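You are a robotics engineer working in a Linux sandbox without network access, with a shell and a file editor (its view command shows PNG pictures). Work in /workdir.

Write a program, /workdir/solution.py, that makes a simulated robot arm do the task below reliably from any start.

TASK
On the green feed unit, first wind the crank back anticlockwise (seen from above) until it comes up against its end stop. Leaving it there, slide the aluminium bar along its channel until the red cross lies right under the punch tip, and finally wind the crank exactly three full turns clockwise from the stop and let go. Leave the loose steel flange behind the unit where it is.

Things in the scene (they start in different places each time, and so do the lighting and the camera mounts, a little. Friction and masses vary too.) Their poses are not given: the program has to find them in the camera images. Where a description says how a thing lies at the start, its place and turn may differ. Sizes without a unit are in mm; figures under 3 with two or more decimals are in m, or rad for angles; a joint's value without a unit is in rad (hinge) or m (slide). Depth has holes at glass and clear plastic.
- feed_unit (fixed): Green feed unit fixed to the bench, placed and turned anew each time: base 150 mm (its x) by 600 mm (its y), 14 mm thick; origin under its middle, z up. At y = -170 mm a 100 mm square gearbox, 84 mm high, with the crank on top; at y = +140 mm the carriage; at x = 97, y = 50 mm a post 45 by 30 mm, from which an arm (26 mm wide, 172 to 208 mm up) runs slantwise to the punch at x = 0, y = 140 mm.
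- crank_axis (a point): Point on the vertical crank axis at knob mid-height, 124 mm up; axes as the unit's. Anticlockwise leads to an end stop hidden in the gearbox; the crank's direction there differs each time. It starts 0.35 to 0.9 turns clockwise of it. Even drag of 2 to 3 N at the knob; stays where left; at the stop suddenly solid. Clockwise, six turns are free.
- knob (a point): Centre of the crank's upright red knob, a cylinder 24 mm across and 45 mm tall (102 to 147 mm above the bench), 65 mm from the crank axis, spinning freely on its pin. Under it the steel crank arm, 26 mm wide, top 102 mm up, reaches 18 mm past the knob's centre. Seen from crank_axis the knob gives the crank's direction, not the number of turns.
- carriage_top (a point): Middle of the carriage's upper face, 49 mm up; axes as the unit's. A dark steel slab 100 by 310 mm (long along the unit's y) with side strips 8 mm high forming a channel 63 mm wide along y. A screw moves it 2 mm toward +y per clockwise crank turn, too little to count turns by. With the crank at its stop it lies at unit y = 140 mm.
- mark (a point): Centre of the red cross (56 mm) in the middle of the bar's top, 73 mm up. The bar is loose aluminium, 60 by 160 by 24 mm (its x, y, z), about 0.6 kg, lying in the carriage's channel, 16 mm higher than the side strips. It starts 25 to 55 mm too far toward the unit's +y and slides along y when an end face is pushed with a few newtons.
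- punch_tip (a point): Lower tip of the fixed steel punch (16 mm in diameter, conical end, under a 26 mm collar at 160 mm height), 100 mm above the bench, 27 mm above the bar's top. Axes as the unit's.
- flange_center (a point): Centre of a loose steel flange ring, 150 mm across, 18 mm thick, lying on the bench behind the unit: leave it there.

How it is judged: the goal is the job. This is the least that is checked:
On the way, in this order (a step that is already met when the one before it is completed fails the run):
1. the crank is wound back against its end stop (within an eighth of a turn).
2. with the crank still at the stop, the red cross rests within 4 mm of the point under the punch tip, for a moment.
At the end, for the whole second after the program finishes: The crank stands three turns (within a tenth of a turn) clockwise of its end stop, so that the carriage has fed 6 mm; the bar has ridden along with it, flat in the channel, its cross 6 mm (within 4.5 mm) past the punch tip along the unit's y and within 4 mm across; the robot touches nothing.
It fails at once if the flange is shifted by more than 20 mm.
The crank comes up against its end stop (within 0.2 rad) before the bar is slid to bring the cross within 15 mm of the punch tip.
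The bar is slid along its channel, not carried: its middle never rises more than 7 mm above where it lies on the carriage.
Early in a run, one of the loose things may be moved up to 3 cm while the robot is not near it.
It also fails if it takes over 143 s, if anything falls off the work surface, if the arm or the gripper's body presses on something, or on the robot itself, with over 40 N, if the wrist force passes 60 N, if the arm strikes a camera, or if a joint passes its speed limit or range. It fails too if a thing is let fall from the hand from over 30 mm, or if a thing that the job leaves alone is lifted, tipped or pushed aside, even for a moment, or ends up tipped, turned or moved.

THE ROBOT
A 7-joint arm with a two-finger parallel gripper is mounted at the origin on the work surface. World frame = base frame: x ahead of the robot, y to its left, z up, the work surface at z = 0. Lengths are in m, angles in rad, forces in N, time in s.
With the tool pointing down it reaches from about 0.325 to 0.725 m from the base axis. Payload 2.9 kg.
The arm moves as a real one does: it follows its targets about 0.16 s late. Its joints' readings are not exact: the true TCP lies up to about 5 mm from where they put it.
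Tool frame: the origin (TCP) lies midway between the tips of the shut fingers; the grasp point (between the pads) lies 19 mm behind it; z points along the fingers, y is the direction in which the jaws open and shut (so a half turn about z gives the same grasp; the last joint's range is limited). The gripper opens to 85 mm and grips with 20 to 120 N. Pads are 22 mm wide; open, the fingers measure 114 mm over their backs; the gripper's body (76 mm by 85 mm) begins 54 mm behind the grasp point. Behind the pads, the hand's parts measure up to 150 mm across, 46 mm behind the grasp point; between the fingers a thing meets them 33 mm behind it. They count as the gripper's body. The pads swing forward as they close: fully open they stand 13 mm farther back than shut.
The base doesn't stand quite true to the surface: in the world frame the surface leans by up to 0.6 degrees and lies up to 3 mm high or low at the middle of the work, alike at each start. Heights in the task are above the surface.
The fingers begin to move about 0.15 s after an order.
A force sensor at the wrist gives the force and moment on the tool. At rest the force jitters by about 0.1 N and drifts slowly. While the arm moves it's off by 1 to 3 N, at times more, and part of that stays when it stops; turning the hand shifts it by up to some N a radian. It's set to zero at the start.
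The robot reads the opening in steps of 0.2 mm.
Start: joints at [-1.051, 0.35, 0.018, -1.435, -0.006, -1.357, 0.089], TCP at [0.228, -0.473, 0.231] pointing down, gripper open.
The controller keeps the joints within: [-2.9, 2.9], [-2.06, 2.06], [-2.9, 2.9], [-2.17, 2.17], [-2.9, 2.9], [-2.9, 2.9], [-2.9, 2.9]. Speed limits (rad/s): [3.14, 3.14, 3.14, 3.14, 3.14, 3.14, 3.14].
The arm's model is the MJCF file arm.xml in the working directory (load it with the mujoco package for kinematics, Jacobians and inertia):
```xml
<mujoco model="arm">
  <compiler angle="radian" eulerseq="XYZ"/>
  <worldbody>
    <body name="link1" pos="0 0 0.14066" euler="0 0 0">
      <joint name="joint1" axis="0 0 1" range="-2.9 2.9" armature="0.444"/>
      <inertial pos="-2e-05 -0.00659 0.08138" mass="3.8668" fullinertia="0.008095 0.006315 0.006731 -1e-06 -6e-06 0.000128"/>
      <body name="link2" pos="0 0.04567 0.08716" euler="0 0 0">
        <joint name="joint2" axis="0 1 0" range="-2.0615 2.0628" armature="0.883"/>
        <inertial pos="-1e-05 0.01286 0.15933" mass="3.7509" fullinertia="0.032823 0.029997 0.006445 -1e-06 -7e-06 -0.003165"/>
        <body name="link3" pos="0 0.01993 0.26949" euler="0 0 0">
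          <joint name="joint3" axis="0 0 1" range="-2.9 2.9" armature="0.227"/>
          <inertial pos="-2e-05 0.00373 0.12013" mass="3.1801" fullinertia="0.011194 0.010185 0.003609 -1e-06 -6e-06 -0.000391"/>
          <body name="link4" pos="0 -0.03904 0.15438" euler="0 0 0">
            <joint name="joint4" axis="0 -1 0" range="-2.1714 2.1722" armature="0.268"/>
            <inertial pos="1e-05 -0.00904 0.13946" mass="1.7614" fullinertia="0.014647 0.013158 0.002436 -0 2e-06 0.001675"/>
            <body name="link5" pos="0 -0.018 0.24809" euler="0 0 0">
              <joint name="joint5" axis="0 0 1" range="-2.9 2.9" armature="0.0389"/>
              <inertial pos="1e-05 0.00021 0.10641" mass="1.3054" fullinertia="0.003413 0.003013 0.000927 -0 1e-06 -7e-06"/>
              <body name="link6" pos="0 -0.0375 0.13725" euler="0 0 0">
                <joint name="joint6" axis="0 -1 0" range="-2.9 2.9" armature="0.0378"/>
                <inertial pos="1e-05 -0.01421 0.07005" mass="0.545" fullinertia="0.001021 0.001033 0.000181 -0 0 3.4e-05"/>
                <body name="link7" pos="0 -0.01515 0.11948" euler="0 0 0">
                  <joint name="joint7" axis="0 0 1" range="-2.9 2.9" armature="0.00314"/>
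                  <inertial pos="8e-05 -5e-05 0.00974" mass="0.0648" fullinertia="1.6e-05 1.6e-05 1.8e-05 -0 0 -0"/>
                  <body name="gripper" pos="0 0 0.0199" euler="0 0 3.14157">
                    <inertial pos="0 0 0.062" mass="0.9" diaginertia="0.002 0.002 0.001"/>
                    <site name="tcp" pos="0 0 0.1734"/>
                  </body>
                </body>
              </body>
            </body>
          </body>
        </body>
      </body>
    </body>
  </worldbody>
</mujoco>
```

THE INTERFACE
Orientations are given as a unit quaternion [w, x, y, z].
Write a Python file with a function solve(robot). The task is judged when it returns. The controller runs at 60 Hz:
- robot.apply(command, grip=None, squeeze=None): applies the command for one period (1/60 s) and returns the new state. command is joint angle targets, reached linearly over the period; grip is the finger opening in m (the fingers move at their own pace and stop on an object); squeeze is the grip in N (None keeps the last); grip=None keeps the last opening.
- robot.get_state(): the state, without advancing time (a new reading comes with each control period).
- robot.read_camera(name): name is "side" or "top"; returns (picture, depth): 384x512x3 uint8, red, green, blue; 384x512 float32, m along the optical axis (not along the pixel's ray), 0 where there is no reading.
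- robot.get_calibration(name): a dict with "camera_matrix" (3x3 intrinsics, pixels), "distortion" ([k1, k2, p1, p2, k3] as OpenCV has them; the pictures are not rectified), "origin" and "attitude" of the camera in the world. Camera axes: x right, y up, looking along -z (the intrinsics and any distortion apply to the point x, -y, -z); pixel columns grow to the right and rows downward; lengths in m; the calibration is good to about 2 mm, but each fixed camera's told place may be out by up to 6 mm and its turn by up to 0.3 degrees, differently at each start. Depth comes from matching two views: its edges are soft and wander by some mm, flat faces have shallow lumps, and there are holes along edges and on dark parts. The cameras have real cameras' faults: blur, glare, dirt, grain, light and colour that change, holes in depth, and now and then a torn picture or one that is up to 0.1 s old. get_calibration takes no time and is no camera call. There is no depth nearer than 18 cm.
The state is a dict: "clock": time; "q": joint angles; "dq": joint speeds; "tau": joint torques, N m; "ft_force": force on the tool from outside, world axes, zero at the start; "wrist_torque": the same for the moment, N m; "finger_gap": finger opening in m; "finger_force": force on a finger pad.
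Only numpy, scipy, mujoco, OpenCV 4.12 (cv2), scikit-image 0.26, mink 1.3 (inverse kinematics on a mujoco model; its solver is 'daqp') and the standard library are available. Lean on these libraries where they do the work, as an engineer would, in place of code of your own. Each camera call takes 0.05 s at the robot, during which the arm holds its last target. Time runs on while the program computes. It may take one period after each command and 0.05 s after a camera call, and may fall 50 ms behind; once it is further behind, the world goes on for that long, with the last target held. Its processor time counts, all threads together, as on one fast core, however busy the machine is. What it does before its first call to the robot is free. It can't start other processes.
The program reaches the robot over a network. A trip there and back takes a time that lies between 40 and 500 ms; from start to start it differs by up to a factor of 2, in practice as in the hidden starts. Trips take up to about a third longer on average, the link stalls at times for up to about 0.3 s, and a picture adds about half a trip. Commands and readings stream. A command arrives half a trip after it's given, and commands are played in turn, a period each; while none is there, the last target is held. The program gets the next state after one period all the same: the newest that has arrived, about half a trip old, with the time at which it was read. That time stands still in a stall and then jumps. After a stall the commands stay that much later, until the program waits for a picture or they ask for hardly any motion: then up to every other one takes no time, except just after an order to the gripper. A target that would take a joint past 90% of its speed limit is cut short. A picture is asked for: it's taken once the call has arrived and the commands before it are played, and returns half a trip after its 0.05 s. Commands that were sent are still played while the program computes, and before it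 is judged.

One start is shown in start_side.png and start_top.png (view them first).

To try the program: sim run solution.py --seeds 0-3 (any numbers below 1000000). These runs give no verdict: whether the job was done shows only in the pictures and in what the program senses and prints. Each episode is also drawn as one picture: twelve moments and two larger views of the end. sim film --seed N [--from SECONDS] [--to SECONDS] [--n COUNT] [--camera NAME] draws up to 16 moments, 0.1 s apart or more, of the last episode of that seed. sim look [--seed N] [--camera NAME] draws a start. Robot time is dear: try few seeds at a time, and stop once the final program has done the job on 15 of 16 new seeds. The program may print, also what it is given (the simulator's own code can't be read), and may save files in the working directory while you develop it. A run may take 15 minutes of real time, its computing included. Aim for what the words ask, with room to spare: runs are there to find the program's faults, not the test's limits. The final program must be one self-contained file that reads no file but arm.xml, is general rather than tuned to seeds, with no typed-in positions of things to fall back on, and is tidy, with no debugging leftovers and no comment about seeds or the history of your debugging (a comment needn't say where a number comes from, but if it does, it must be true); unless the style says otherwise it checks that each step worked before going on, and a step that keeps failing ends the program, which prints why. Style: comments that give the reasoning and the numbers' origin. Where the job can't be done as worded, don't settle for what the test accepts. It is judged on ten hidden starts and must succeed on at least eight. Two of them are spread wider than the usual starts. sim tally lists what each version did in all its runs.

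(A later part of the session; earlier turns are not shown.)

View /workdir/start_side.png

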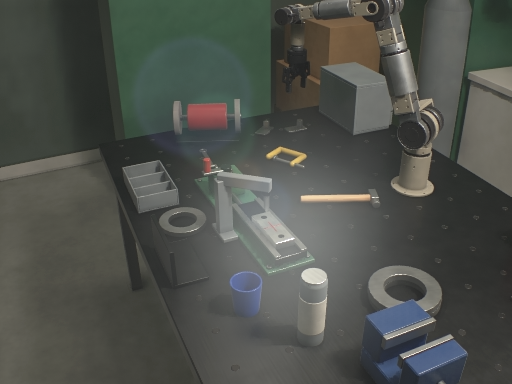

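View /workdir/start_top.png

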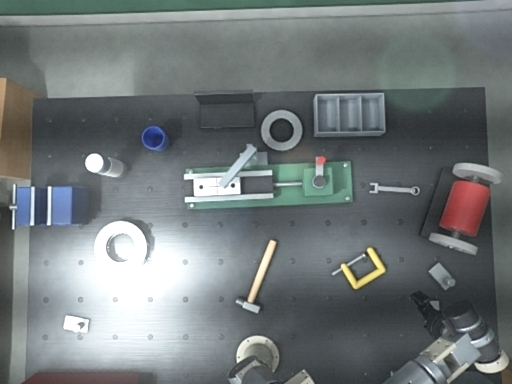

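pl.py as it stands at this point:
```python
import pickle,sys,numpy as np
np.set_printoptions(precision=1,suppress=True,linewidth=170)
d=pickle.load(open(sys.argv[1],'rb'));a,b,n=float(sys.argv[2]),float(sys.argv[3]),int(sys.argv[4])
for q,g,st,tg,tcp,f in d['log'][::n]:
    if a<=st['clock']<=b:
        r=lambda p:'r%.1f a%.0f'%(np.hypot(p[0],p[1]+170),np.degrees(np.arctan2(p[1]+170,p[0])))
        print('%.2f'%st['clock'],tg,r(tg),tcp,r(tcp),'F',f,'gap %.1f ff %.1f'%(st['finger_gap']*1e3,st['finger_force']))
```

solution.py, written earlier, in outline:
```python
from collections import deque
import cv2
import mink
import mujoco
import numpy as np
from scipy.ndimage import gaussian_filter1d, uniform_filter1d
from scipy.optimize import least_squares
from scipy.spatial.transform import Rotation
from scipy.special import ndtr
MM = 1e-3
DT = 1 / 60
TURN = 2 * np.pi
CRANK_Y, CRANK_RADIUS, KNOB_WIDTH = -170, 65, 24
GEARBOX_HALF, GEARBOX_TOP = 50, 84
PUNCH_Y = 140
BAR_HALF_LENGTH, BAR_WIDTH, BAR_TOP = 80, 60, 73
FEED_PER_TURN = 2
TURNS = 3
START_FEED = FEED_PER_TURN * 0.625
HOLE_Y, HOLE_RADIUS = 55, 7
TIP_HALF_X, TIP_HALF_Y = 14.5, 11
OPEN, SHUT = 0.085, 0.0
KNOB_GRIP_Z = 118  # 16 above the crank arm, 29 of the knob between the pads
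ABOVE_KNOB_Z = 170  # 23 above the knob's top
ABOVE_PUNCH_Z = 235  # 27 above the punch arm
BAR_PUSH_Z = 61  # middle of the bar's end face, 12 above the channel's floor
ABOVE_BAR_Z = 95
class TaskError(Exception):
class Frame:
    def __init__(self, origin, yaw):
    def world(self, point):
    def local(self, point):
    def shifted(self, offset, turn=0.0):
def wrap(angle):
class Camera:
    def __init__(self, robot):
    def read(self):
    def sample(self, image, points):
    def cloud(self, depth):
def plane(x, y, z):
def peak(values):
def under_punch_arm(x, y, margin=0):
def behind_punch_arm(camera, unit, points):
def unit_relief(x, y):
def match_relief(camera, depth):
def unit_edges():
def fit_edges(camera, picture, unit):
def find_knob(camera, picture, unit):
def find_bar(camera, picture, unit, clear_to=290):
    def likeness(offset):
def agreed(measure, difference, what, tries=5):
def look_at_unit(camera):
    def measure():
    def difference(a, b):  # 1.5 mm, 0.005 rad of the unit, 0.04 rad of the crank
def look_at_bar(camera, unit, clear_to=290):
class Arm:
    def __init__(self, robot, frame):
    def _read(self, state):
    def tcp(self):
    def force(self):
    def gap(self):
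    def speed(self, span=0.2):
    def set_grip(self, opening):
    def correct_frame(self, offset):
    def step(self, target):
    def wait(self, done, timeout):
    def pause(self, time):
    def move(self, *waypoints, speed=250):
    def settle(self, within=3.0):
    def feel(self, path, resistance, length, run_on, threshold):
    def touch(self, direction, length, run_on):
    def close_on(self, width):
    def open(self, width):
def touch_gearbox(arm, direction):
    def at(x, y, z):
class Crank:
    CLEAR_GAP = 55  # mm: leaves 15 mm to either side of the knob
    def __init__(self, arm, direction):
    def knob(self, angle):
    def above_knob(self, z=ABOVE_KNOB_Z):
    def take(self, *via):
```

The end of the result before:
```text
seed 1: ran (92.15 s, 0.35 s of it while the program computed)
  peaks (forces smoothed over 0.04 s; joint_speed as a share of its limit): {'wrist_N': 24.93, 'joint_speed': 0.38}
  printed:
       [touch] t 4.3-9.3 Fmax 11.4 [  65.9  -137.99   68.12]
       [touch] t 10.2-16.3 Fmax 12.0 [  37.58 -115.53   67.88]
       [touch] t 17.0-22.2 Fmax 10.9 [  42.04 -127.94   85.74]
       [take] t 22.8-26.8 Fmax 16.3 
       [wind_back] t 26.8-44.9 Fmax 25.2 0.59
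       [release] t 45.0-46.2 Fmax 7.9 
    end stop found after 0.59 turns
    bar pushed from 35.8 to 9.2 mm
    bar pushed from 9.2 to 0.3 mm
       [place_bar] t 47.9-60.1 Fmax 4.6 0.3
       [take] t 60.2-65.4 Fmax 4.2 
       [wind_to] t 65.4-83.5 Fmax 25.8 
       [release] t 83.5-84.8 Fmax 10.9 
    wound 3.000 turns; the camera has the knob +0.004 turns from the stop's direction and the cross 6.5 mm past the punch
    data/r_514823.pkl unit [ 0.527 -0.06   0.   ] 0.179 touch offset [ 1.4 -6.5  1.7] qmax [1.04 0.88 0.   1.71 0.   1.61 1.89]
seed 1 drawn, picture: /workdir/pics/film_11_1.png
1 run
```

```bash
cd /workdir; python pl.py data/r_514823.pkl 28 40 40;echo; python pl.py data/r_514823.pkl 41.5 46.5 8; echo; python pl.py data/r_514823.pkl 51 60 10; echo; python pl.py data/r_514823.pkl 65 84 20
cat > pb.py <<'E'
import pickle,sys
from solution import *
rows=[]
for fn in sys.argv[1:]:
    d=pickle.load(open(fn,'rb'))
    class R:
        def get_calibration(s,n):return d['cal']
    c=Camera(R());u=Frame(*d['f0']);y,x=np.meshgrid(np.arange(360,-270,-1.),np.arange(100,-101,-1.))
    rows+=[c.sample(p[1][0],u.world(plane(x,y,73.)))[...,::-1] for p in d['pics'][::2]]
rows+=[rows[0]*0]*(len(rows)%2)
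cv2.imwrite('/tmp/a.png',np.vstack([np.hstack(rows[i:i+2]) for i in range(0,len(rows),2)]))
E
python pb.py data/r_514823.pkl
```

View /tmp/a.png

View /workdir/pics/film_11_1.png

```text
28.31 [   4.1 -234.9  118. ] r65.0 a-86 [ -33.9 -224.3  117.8] r64.0 a-122 F [-2.1  0.2 10.8] gap 22.9 ff 46.1
29.02 [  34.5 -225.1  118. ] r65.0 a-58 [  -6.2 -234.3  117.8] r64.6 a-96 F [-2.2  0.1 10.1] gap 22.9 ff 46.0
29.70 [  41.9 -219.7  118. ] r65.0 a-50 [  24.7 -230.3  117.9] r65.2 a-68 F [-1.4 -2.6  7.2] gap 22.9 ff 45.8
30.26 [  47.1 -215.1  118. ] r65.2 a-44 [  35.6 -224.9  117.9] r65.4 a-57 F [-1.1 -2.9  7.2] gap 22.9 ff 45.7
30.98 [  51.8 -209.9  118. ] r65.4 a-38 [  41.6 -220.6  118. ] r65.5 a-51 F [ 0.2 -4.   6.4] gap 22.9 ff 45.7
31.68 [  56.  -204.4  118. ] r65.7 a-32 [  47.2 -215.5  118.1] r65.6 a-44 F [ 1.1 -4.6  5.9] gap 22.9 ff 45.6
32.37 [  59.7 -198.5  118. ] r66.1 a-26 [  52.1 -210.1  118.1] r65.7 a-38 F [ 1.9 -4.7  5.8] gap 22.9 ff 45.6
32.91 [  62.7 -192.3  118. ] r66.6 a-20 [  55.5 -205.2  118.1] r65.7 a-32 F [ 3.3 -4.9  5.3] gap 22.9 ff 45.6
33.69 [  65.  -185.7  118. ] r66.9 a-14 [  60.5 -196.4  117.9] r66.0 a-24 F [ 2.1 -3.1  6. ] gap 22.9 ff 45.6
34.37 [  66.3 -178.9  118. ] r66.9 a-8 [  63.2 -190.   117.6] r66.3 a-18 F [-0.3 -2.8  9.3] gap 22.9 ff 46.1
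35.01 [  66.9 -171.9  118. ] r66.9 a-2 [  65.1 -183.2  117.3] r66.4 a-11 F [ 1.7 -3.1 13.1] gap 22.9 ff 46.5
35.70 [  66.8 -164.9  118. ] r67.0 a4 [  66.2 -175.8  117.3] r66.4 a-5 F [ 2.5 -2.8 13. ] gap 22.9 ff 46.5
36.34 [  66. -158.  118.] r67.1 a10 [  66.4 -168.9  117.3] r66.4 a1 F [ 2.8 -2.5 12.5] gap 22.9 ff 46.5
37.02 [  64.5 -151.2  118. ] r67.2 a16 [  65.9 -161.7  117.3] r66.4 a7 F [ 3.  -2.1 12.6] gap 22.9 ff 46.4
37.69 [  62.2 -144.6  118. ] r67.2 a22 [  64.7 -154.7  117.3] r66.4 a13 F [ 3.5 -1.5 12.2] gap 22.9 ff 46.4
38.36 [  59.3 -138.3  118. ] r67.2 a28 [  62.6 -147.6  117.2] r66.4 a20 F [ 3.2 -1.6 12.3] gap 22.9 ff 46.3
38.92 [  55.6 -132.3  118. ] r67.1 a34 [  60.2 -141.9  117.2] r66.4 a25 F [ 2.6 -1.2 12. ] gap 22.9 ff 46.3
39.67 [  51.2 -126.9  118. ] r67.0 a40 [  56.9 -135.8  117.2] r66.4 a31 F [ 2.5 -1.1 12.1] gap 22.9 ff 46.3

41.57 [  36.2 -114.5  118. ] r66.3 a57 [  44.9 -121.2  117.1] r66.3 a47 F [ 2.1 -1.1 12.1] gap 22.9 ff 46.3
41.68 [  35.  -113.8  118. ] r66.2 a58 [  43.2 -119.7  117.1] r66.3 a49 F [ 2.1 -0.7 11.3] gap 22.9 ff 46.2
41.82 [  33.7 -113.1  118. ] r66.2 a59 [  42.1 -118.8  117.1] r66.3 a51 F [ 2.1 -0.9 11.7] gap 22.9 ff 46.2
41.96 [  32.5 -112.4  118. ] r66.1 a61 [  40.9 -117.9  117.1] r66.3 a52 F [ 2.2 -0.7 11.5] gap 22.9 ff 46.2
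42.09 [  31.2 -111.8  118. ] r66.0 a62 [  39.8 -117.   117.1] r66.2 a53 F [ 1.9 -1.  11.7] gap 22.9 ff 46.2
42.19 [  30.  -111.2  118. ] r65.9 a63 [  39.  -116.4  117.1] r66.2 a54 F [ 2.2 -1.  11.5] gap 22.9 ff 46.2
42.35 [  28.7 -110.7  118. ] r65.9 a64 [  37.8 -115.6  117.1] r66.2 a55 F [ 2.5 -1.1 11.7] gap 22.9 ff 46.2
42.48 [  27.4 -110.2  118. ] r65.8 a65 [  36.4 -114.7  117.1] r66.2 a57 F [ 2.2 -1.  11.2] gap 22.9 ff 46.2
42.59 [  26.1 -109.7  118. ] r65.7 a67 [  35.4 -114.1  117.1] r66.2 a58 F [ 2.2 -0.8 11.3] gap 22.9 ff 46.2
42.73 [  24.7 -109.2  118. ] r65.7 a68 [  34.2 -113.4  117.1] r66.2 a59 F [ 2.1 -0.8 11.3] gap 22.9 ff 46.2
42.88 [  23.4 -108.7  118. ] r65.6 a69 [  32.8 -112.5  117.1] r66.2 a60 F [ 2.  -1.1 10.8] gap 22.9 ff 46.2
43.03 [  22.1 -108.3  118. ] r65.5 a70 [  31.4 -111.8  117.1] r66.2 a62 F [ 1.9 -1.  11.2] gap 22.9 ff 46.2
43.16 [  20.7 -108.   118. ] r65.4 a72 [  30.2 -111.1  117.1] r66.1 a63 F [ 1.8 -0.7 11.1] gap 22.9 ff 46.2
43.29 [  19.4 -107.6  118. ] r65.3 a73 [  29.  -110.6  117.1] r66.1 a64 F [ 2.  -1.  11.1] gap 22.9 ff 46.2
43.33 [  18.  -107.3  118. ] r65.2 a74 [  28.6 -110.4  117.1] r66.1 a64 F [ 1.9 -0.7 10.9] gap 22.9 ff 46.2
43.47 [  16.6 -107.   118. ] r65.2 a75 [  27.3 -109.8  117.1] r66.1 a66 F [ 2.  -0.7 10.7] gap 22.9 ff 46.2
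43.69 [  15.2 -106.7  118. ] r65.1 a76 [  26.1 -109.3  117.2] r66.1 a67 F [ 4.4 -2.4  9.7] gap 22.9 ff 45.9
43.82 [  14.3 -106.6  118. ] r65.0 a77 [  25.7 -109.2  117.3] r66.0 a67 F [ 7.5 -4.2  7.7] gap 22.9 ff 45.8
43.84 [  21.1 -108.3  118. ] r65.2 a71 [  25.7 -109.2  117.3] r66.0 a67 F [ 7.9 -4.2  7.6] gap 22.9 ff 45.7
43.98 [  25.7 -109.5  118. ] r65.7 a67 [  25.4 -109.1  117.4] r66.0 a67 F [10.3 -5.4  6.3] gap 22.9 ff 45.6
44.21 [  25.7 -109.5  118. ] r65.7 a67 [  24.9 -108.9  117.5] r65.9 a68 F [14.8 -7.9  3.7] gap 22.9 ff 45.3
44.36 [  25.7 -109.5  118. ] r65.7 a67 [  24.5 -108.8  117.6] r65.9 a68 F [17.9 -9.3  1.8] gap 22.9 ff 45.1
44.48 [  25.7 -109.5  118. ] r65.7 a67 [  24.2 -108.8  117.7] r65.8 a68 F [ 20.3 -10.5   0.3] gap 22.9 ff 45.0
44.62 [  25.7 -109.5  118. ] r65.7 a67 [  24.  -108.7  117.8] r65.8 a69 F [ 22.3 -11.6  -1.4] gap 22.9 ff 44.8
44.75 [  25.7 -109.5  118. ] r65.7 a67 [  24.4 -109.1  118. ] r65.6 a68 F [15.5 -8.7 -4.1] gap 22.9 ff 44.7
44.86 [  25.7 -109.5  118. ] r65.7 a67 [  25.2 -109.2  117.8] r65.8 a68 F [ 9.1 -4.9  1.9] gap 22.9 ff 45.4
45.02 [  25.7 -109.5  118. ] r65.7 a67 [  25.6 -109.3  117.7] r65.8 a67 F [ 5.5 -3.1  3.5] gap 22.9 ff 45.4
45.17 [  25.7 -109.5  118. ] r65.7 a67 [  25.6 -109.3  117.7] r65.9 a67 F [ 4.9 -3.2  3.8] gap 22.9 ff 45.4
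45.30 [  25.7 -109.5  118. ] r65.7 a67 [  25.6 -109.3  117.7] r65.9 a67 F [ 4.8 -3.1  3.7] gap 22.9 ff 45.4
45.35 [  25.7 -109.5  118. ] r65.7 a67 [  25.6 -109.3  117.7] r65.9 a67 F [ 4.6 -3.1  3.6] gap 22.9 ff 45.4
45.50 [  25.7 -109.5  118. ] r65.7 a67 [  25.6 -109.3  117.7] r65.9 a67 F [ 4.8 -3.1  3.7] gap 22.9 ff 45.4
45.63 [  25.7 -109.5  118. ] r65.7 a67 [  25.6 -109.3  117.7] r65.9 a67 F [ 4.8 -3.2  3.6] gap 24.3 ff 2.1
45.81 [  25.7 -109.5  118.2] r65.7 a67 [  23.1 -107.5  116.7] r66.6 a70 F [-0.4 -0.1  0.1] gap 49.7 ff 0.0
45.94 [  25.6 -109.5  132.1] r65.7 a67 [  23.2 -107.5  116.7] r66.7 a70 F [-0.1 -0.4  0.2] gap 55.0 ff 0.0
46.08 [  25.5 -109.4  159.4] r65.7 a67 [  23.7 -107.3  116.9] r67.0 a69 F [-0.2  0.   0.3] gap 55.0 ff 0.0
46.20 [  25.5 -109.4  170. ] r65.7 a67 [  24.3 -107.4  117.3] r67.2 a69 F [-0.3 -0.2  0.1] gap 55.0 ff 0.0

51.01 [  0.  278.8  61.1] r448.8 a90 [  0.2 279.3  98.8] r449.3 a90 F [-0.4 -0.   0.7] gap 0.0 ff 0.0
51.16 [  0.  278.8  61. ] r448.8 a90 [  0.3 279.7  92.5] r449.7 a90 F [-0.5 -0.1  0.3] gap 0.0 ff 0.0
51.27 [  0.  278.1  61. ] r448.1 a90 [  0.1 279.8  85.5] r449.8 a90 F [-0.3  0.1 -0.1] gap 0.0 ff 0.0
51.42 [  0.  276.2  61. ] r446.2 a90 [ -0.1 279.2  72.8] r449.2 a90 F [ 0.3 -0.2  0.5] gap 0.0 ff 0.0
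51.57 [  0.  272.9  61. ] r442.9 a90 [ -0.2 279.   65.1] r449.0 a90 F [ 0.  -0.5  0.1] gap 0.0 ff 0.0
51.72 [  0.  268.4  61. ] r438.4 a90 [ -0.1 279.   61.7] r449.0 a90 F [-0.2 -0.1  0.2] gap 0.0 ff 0.0
51.99 [  0. 263.  61.] r433.0 a90 [ -0.1 278.9  61.1] r448.9 a90 F [-0.3  0.1  0.4] gap 0.0 ff 0.0
52.15 [  0.  257.2  61. ] r427.2 a90 [ -0.2 277.2  60.7] r447.2 a90 F [-0.3 -0.2  0.2] gap 0.0 ff 0.0
52.32 [  0.  251.5  61. ] r421.5 a90 [ -0.3 273.8  60. ] r443.8 a90 F [-0.3 -0.2  0.4] gap 0.0 ff 0.0
52.50 [  0.  246.6  61. ] r416.6 a90 [ -0.6 268.7  59. ] r438.7 a90 F [-0.3  0.1  0.1] gap 0.0 ff 0.0
52.66 [  0.  242.8  61. ] r412.8 a90 [ -0.4 264.2  58.8] r434.2 a90 F [-0.7  1.  -0.7] gap 0.0 ff 0.4
52.82 [  0.  240.4  61. ] r410.4 a90 [  0.4 259.4  60. ] r429.4 a90 F [-0.2  0.9 -0.3] gap 0.0 ff 0.5
53.00 [  0.  239.2  61. ] r409.2 a90 [  0.2 253.   60.7] r423.0 a90 F [ 0.1  1.  -0.4] gap 0.0 ff 0.4
53.12 [  0. 239.  61.] r409.0 a90 [  0.  249.3  60.9] r419.3 a90 F [-0.3  0.8 -0.6] gap 0.0 ff 0.4
53.34 [  0. 239.  61.] r409.0 a90 [  0.1 243.6  61. ] r413.6 a90 F [-0.4  0.5 -0.3] gap 0.0 ff 0.4
53.41 [  0. 239.  61.] r409.0 a90 [  0.1 242.3  61. ] r412.3 a90 F [-0.6  0.8 -0.3] gap 0.0 ff 0.4
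53.67 [  0. 239.  61.] r409.0 a90 [  0.  240.3  61. ] r410.3 a90 F [-0.1  0.9 -0.7] gap 0.0 ff 0.4
53.78 [  0. 239.  61.] r409.0 a90 [  0.  239.2  61. ] r409.2 a90 F [-0.3  0.8 -0.6] gap 0.0 ff 0.4
53.94 [  0. 239.  61.] r409.0 a90 [  0.  239.1  61. ] r409.1 a90 F [-0.2  1.  -0.7] gap 0.0 ff 0.4
54.12 [  0.  247.5  61. ] r417.5 a90 [  0.  239.1  61. ] r409.1 a90 F [-0.3  0.8 -0.6] gap 0.0 ff 0.5
55.88 [  0.  251.1  61. ] r421.1 a90 [  0.1 250.3  61.1] r420.3 a90 F [-0.2 -0.   0.3] gap 0.0 ff 0.0
56.05 [  0. 250.  61.] r420.0 a90 [ -0.  250.8  61. ] r420.8 a90 F [-0.3 -0.   0.3] gap 0.0 ff 0.0
56.14 [  0.  246.5  61. ] r416.5 a90 [ -0.1 251.1  61. ] r421.1 a90 F [-0.2 -0.1  0.3] gap 0.0 ff 0.0
56.36 [  0.  241.1  61. ] r411.1 a90 [ -0.  251.1  61. ] r421.1 a90 F [-0.2 -0.1  0.4] gap 0.0 ff 0.0
56.54 [  0.  235.5  61. ] r405.5 a90 [ -0.  251.2  61. ] r421.2 a90 F [-0.2 -0.1  0.2] gap 0.0 ff 0.0
56.67 [  0.  231.5  61. ] r401.5 a90 [ -0.  251.2  61. ] r421.2 a90 F [-0.1 -0.1  0.3] gap 0.0 ff 0.0
56.87 [  0. 230.  61.] r400.0 a90 [  0.  250.7  61. ] r420.7 a90 F [-0.3  0.1  0.4] gap 0.0 ff 0.0
57.04 [  0.  229.9  61. ] r399.9 a90 [  1.1 244.6  61. ] r414.6 a90 F [-0.3 -0.1  0.4] gap 0.0 ff 0.0
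57.16 [  0.  229.9  61. ] r399.9 a90 [  0.5 240.1  60.1] r410.1 a90 F [-0.3 -0.2  0.2] gap 0.0 ff 0.0
57.38 [  0.  229.9  61. ] r399.9 a90 [ -0.2 233.5  59.6] r403.5 a90 F [-0.   1.  -0.6] gap 0.0 ff 0.4
57.53 [  0.  229.9  61. ] r399.9 a90 [ -0.2 230.9  60.3] r400.9 a90 F [-0.3  0.9 -0.5] gap 0.0 ff 0.4
57.70 [  0.  229.9  61. ] r399.9 a90 [ -0.1 230.4  60.7] r400.4 a90 F [-0.   0.9 -0.4] gap 0.0 ff 0.5
57.87 [  0.  232.5  61. ] r402.5 a90 [ -0.1 230.4  60.9] r400.4 a90 F [-0.2  1.  -0.4] gap 0.0 ff 0.4
58.02 [  0.  242.2  61. ] r412.2 a90 [ -0.1 230.4  60.9] r400.4 a90 F [-0.2  0.9 -0.5] gap 0.0 ff 0.4
59.92 [  0.  242.4  70. ] r412.4 a90 [ -0.  242.5  61. ] r412.5 a90 F [-0.1 -0.3  0.3] gap 0.0 ff 0.0

65.28 [  25.5 -109.4  118. ] r65.7 a67 [  26.1 -109.6  118.3] r65.8 a67 F [ 2.  -1.   1.7] gap 22.9 ff 45.2
65.59 [  29.2 -110.9  118. ] r65.9 a64 [  26.1 -109.5  118.2] r65.9 a67 F [ 1.9 -0.8  2.8] gap 22.9 ff 45.2
65.83 [  46.7 -121.8  118. ] r67.1 a46 [  26.1 -109.5  118.2] r65.9 a67 F [ 1.8 -1.1  2.7] gap 22.9 ff 45.2
66.28 [  62.6 -142.9  118. ] r68.2 a23 [  26.9 -109.6  117.7] r66.1 a66 F [-2.6  1.9 10.7] gap 22.9 ff 46.0
66.61 [  68.9 -168.7  118. ] r68.9 a1 [  42.4 -118.8  117.6] r66.4 a50 F [-3.   0.5 10.8] gap 22.9 ff 46.0
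66.90 [  64.2 -194.9  118. ] r68.9 a-21 [  57.1 -135.8  117.6] r66.6 a31 F [-3.3  0.9 10.8] gap 22.9 ff 46.1
67.29 [  49.5 -217.   118. ] r68.3 a-44 [  66.3 -162.8  117.7] r66.7 a6 F [-3.5  2.2 11.6] gap 22.9 ff 46.2
67.61 [  27.1 -231.4  118. ] r67.1 a-66 [  65.4 -182.6  117.7] r66.6 a-11 F [-2.9  4.  11.5] gap 22.9 ff 46.3
67.94 [   0.9 -235.8  118. ] r65.8 a-89 [  56.1 -205.   118.1] r66.1 a-32 F [ 2.2  1.6 10.6] gap 22.9 ff 46.0
68.29 [ -24.8 -229.4  118. ] r64.4 a-113 [  36.9 -224.1  117.9] r65.5 a-56 F [ 5.4 -3.  15.6] gap 22.9 ff 46.8
68.62 [ -45.7 -213.4  118. ] r63.0 a-136 [   8.3 -234.4  118. ] r64.9 a-83 F [ 3.1 -2.  16.1] gap 22.9 ff 46.6
68.92 [ -58.5 -190.3  118. ] r61.9 a-161 [ -15.8 -232.4  118. ] r64.4 a-104 F [ 2.  -2.8 15.6] gap 22.9 ff 46.5
69.27 [ -61.  -163.9  118. ] r61.3 a174 [ -40.4 -219.6  118.1] r64.0 a-129 F [ 1.9 -2.  14.7] gap 22.9 ff 46.4
69.62 [ -52.7 -138.8  118. ] r61.3 a149 [ -57.2 -198.4  118.2] r63.8 a-154 F [-0.  -3.4 14.3] gap 22.9 ff 46.4
69.94 [ -35.1 -119.   118. ] r61.9 a125 [ -63.9 -174.1  118.2] r64.0 a-176 F [ 0.1 -2.2 13.4] gap 22.9 ff 46.2
70.28 [ -11.1 -107.9  118. ] r63.1 a100 [ -60.8 -149.4  118.1] r64.2 a161 F [-6.1 -1.1 15.8] gap 22.9 ff 46.7
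70.61 [  14.9 -107.1  118. ] r64.7 a77 [ -47.  -125.6  118.1] r64.6 a137 F [-8.1  2.6 14.6] gap 22.9 ff 46.4
70.93 [  39.3 -116.9  118. ] r66.0 a53 [ -18.6 -107.2  117.8] r65.5 a106 F [-3.4  0.3 11.3] gap 22.9 ff 46.0
71.20 [  57.8 -135.9  118. ] r67.1 a31 [   0.5 -104.2  117.8] r65.8 a90 F [-3.2  0.6 11. ] gap 22.9 ff 46.0
71.58 [  67.1 -160.7  118. ] r67.8 a8 [  29.8 -110.9  117.7] r66.2 a63 F [-2.7  0.6 10.5] gap 22.9 ff 46.0
71.92 [  65.7 -187.2  118. ] r67.9 a-15 [  50.9 -127.2  117.7] r66.5 a40 F [-2.6  1.2 11.6] gap 22.9 ff 46.1
72.25 [  53.9 -210.9  118. ] r67.7 a-37 [  63.5 -149.6  117.7] r66.7 a18 F [-2.5  1.8 11.2] gap 22.9 ff 46.2
72.58 [  33.5 -228.   118. ] r67.0 a-60 [  66.7 -170.3  117.7] r66.7 a-0 F [-3.8  2.9 11.7] gap 22.9 ff 46.2
72.91 [   8.  -235.5  118. ] r66.0 a-83 [  61.6 -194.3  118. ] r66.2 a-22 F [ 1.8  1.7 10. ] gap 22.9 ff 46.0
73.28 [ -18.2 -232.3  118. ] r65.0 a-106 [  44.5 -218.4  117.8] r65.8 a-47 F [ 4.9 -1.1 16.1] gap 22.9 ff 46.9
73.62 [ -40.9 -219.1  118. ] r63.9 a-130 [  17.8 -232.6  118. ] r65.1 a-74 F [ 3.2 -2.1 15.6] gap 22.9 ff 46.6
73.96 [ -56.5 -197.7  118. ] r62.9 a-154 [ -11.3 -233.5  118. ] r64.5 a-100 F [ 1.7 -2.3 15.3] gap 22.9 ff 46.6
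74.28 [ -62.2 -171.9  118. ] r62.2 a-178 [ -34.6 -223.9  118.1] r64.0 a-123 F [ 2.1 -2.5 15.1] gap 22.9 ff 46.5
74.61 [ -57.1 -145.9  118. ] r61.9 a157 [ -52.6 -206.2  118.1] r63.9 a-145 F [ 1.3 -2.6 14.5] gap 22.9 ff 46.4
74.95 [ -42.  -124.1  118. ] r62.2 a132 [ -62.7 -182.4  118.1] r64.0 a-169 F [ 0.2 -2.3 14.3] gap 22.9 ff 46.3
75.28 [ -19.5 -110.1  118. ] r63.0 a108 [ -63.2 -158.6  118.1] r64.2 a170 F [-2.4 -2.4 14.7] gap 22.9 ff 46.4
75.62 [   6.4 -106.2  118. ] r64.1 a84 [ -53.2 -133.5  117.9] r64.5 a146 F [-9.9  3.3 20.3] gap 22.9 ff 47.0
75.83 [  31.8 -112.9  118. ] r65.3 a61 [ -40.2 -119.   118. ] r64.9 a128 F [-5.9  2.8 13.8] gap 22.9 ff 46.3
76.25 [  52.4 -129.4  118. ] r66.3 a38 [  -5.5 -104.5  117.8] r65.7 a95 F [-3.1  1.4 11.6] gap 22.9 ff 46.0
76.60 [  64.7 -152.8  118. ] r66.9 a15 [  22.  -107.7  117.7] r66.1 a71 F [-2.6  1.2 10.8] gap 22.9 ff 46.0
76.96 [  66.6 -179.2  118. ] r67.2 a-8 [  45.9 -122.   117.7] r66.4 a46 F [-2.5  1.4 10.5] gap 22.9 ff 46.1
77.29 [  57.8 -204.3  118. ] r67.2 a-31 [  60.8 -142.7  117.7] r66.6 a24 F [-3.4  1.5 11.4] gap 22.9 ff 46.1
77.56 [  39.6 -223.7  118. ] r66.7 a-54 [  66.1 -161.   117.7] r66.7 a8 F [-3.5  2.5 12. ] gap 22.9 ff 46.2
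77.97 [  15.3 -234.3  118. ] r66.1 a-77 [  62.9 -190.7  118. ] r66.3 a-18 F [ 2.1  2.1 10.1] gap 22.9 ff 46.0
78.27 [ -11.1 -234.4  118. ] r65.4 a-100 [  52.8 -209.4  118.1] r65.9 a-37 F [ 4.6  0.5 11.6] gap 22.9 ff 46.4
78.62 [ -35.3 -224.   118. ] r64.5 a-123 [  29.4 -228.3  118.1] r65.3 a-63 F [ 5.7 -3.1 15.2] gap 22.9 ff 46.5
78.95 [ -53.3 -204.8  118. ] r63.7 a-147 [  -0.2 -234.8  117.8] r64.8 a-90 F [ 1.6 -2.9 17.9] gap 22.9 ff 46.7
79.27 [ -62.2 -179.9  118. ] r63.0 a-171 [ -24.5 -229.4  118. ] r64.2 a-112 F [ 2.  -2.3 15.5] gap 22.9 ff 46.5
79.60 [ -60.3 -153.5  118. ] r62.5 a165 [ -46.1 -214.4  118. ] r64.0 a-136 F [ 1.8 -2.3 15.4] gap 22.9 ff 46.5
79.94 [ -48. -130.  118.] r62.5 a140 [ -59.9 -192.3  118.1] r63.9 a-160 F [ 1.1 -2.7 14.3] gap 22.9 ff 46.4
80.25 [ -27.4 -113.3  118. ] r62.9 a116 [ -63.9 -174.   118.1] r64.1 a-176 F [ 0.4 -2.4 13.6] gap 22.9 ff 46.3
80.50 [  -1.8 -106.3  118. ] r63.7 a92 [ -61.6 -151.5  118.1] r64.3 a163 F [-2.5 -2.2 14.5] gap 22.9 ff 46.4
80.95 [  19.  -108.3  118. ] r64.6 a73 [ -42.4 -121.   118. ] r64.8 a131 F [-6.5  2.3 12.8] gap 22.9 ff 46.3
81.25 [  23.4 -109.5  118. ] r64.8 a69 [ -16.4 -106.6  117.8] r65.5 a104 F [-3.7  1.2 11.8] gap 22.9 ff 46.1
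81.62 [  23.4 -109.5  118. ] r64.8 a69 [  10.5 -104.9  117.7] r65.9 a81 F [-2.4  1.6 11.2] gap 22.9 ff 46.0
81.95 [  23.4 -109.5  118. ] r64.8 a69 [  20.  -107.   117.7] r66.1 a72 F [-2.1  1.3 10.7] gap 22.9 ff 46.0
82.17 [  24.3 -109.8  118. ] r64.9 a68 [  20.4 -107.2  117.7] r66.1 a72 F [-2.1  1.  10.6] gap 22.9 ff 46.0
82.62 [  26.6 -110.7  118. ] r65.0 a66 [  20.5 -107.2  117.7] r66.1 a72 F [-2.2  1.  10.6] gap 22.9 ff 46.0
82.95 [  26.8 -110.8  118. ] r65.0 a66 [  21.3 -107.5  117.7] r66.1 a71 F [-2.1  1.2 10.7] gap 22.9 ff 46.0
83.28 [  26.8 -110.8  118. ] r65.0 a66 [  22.6 -107.9  117.7] r66.1 a70 F [-1.8  1.2 10.5] gap 22.9 ff 46.0
83.58 [  26.8 -110.8  118. ] r65.0 a66 [  23.8 -108.4  117.7] r66.1 a69 F [-2.   1.3 10.6] gap 22.9 ff 46.0
83.95 [  26.8 -110.8  118. ] r65.0 a66 [  23.9 -108.4  117.7] r66.1 a69 F [-2.   1.2 10.5] gap 22.9 ff 46.0
```

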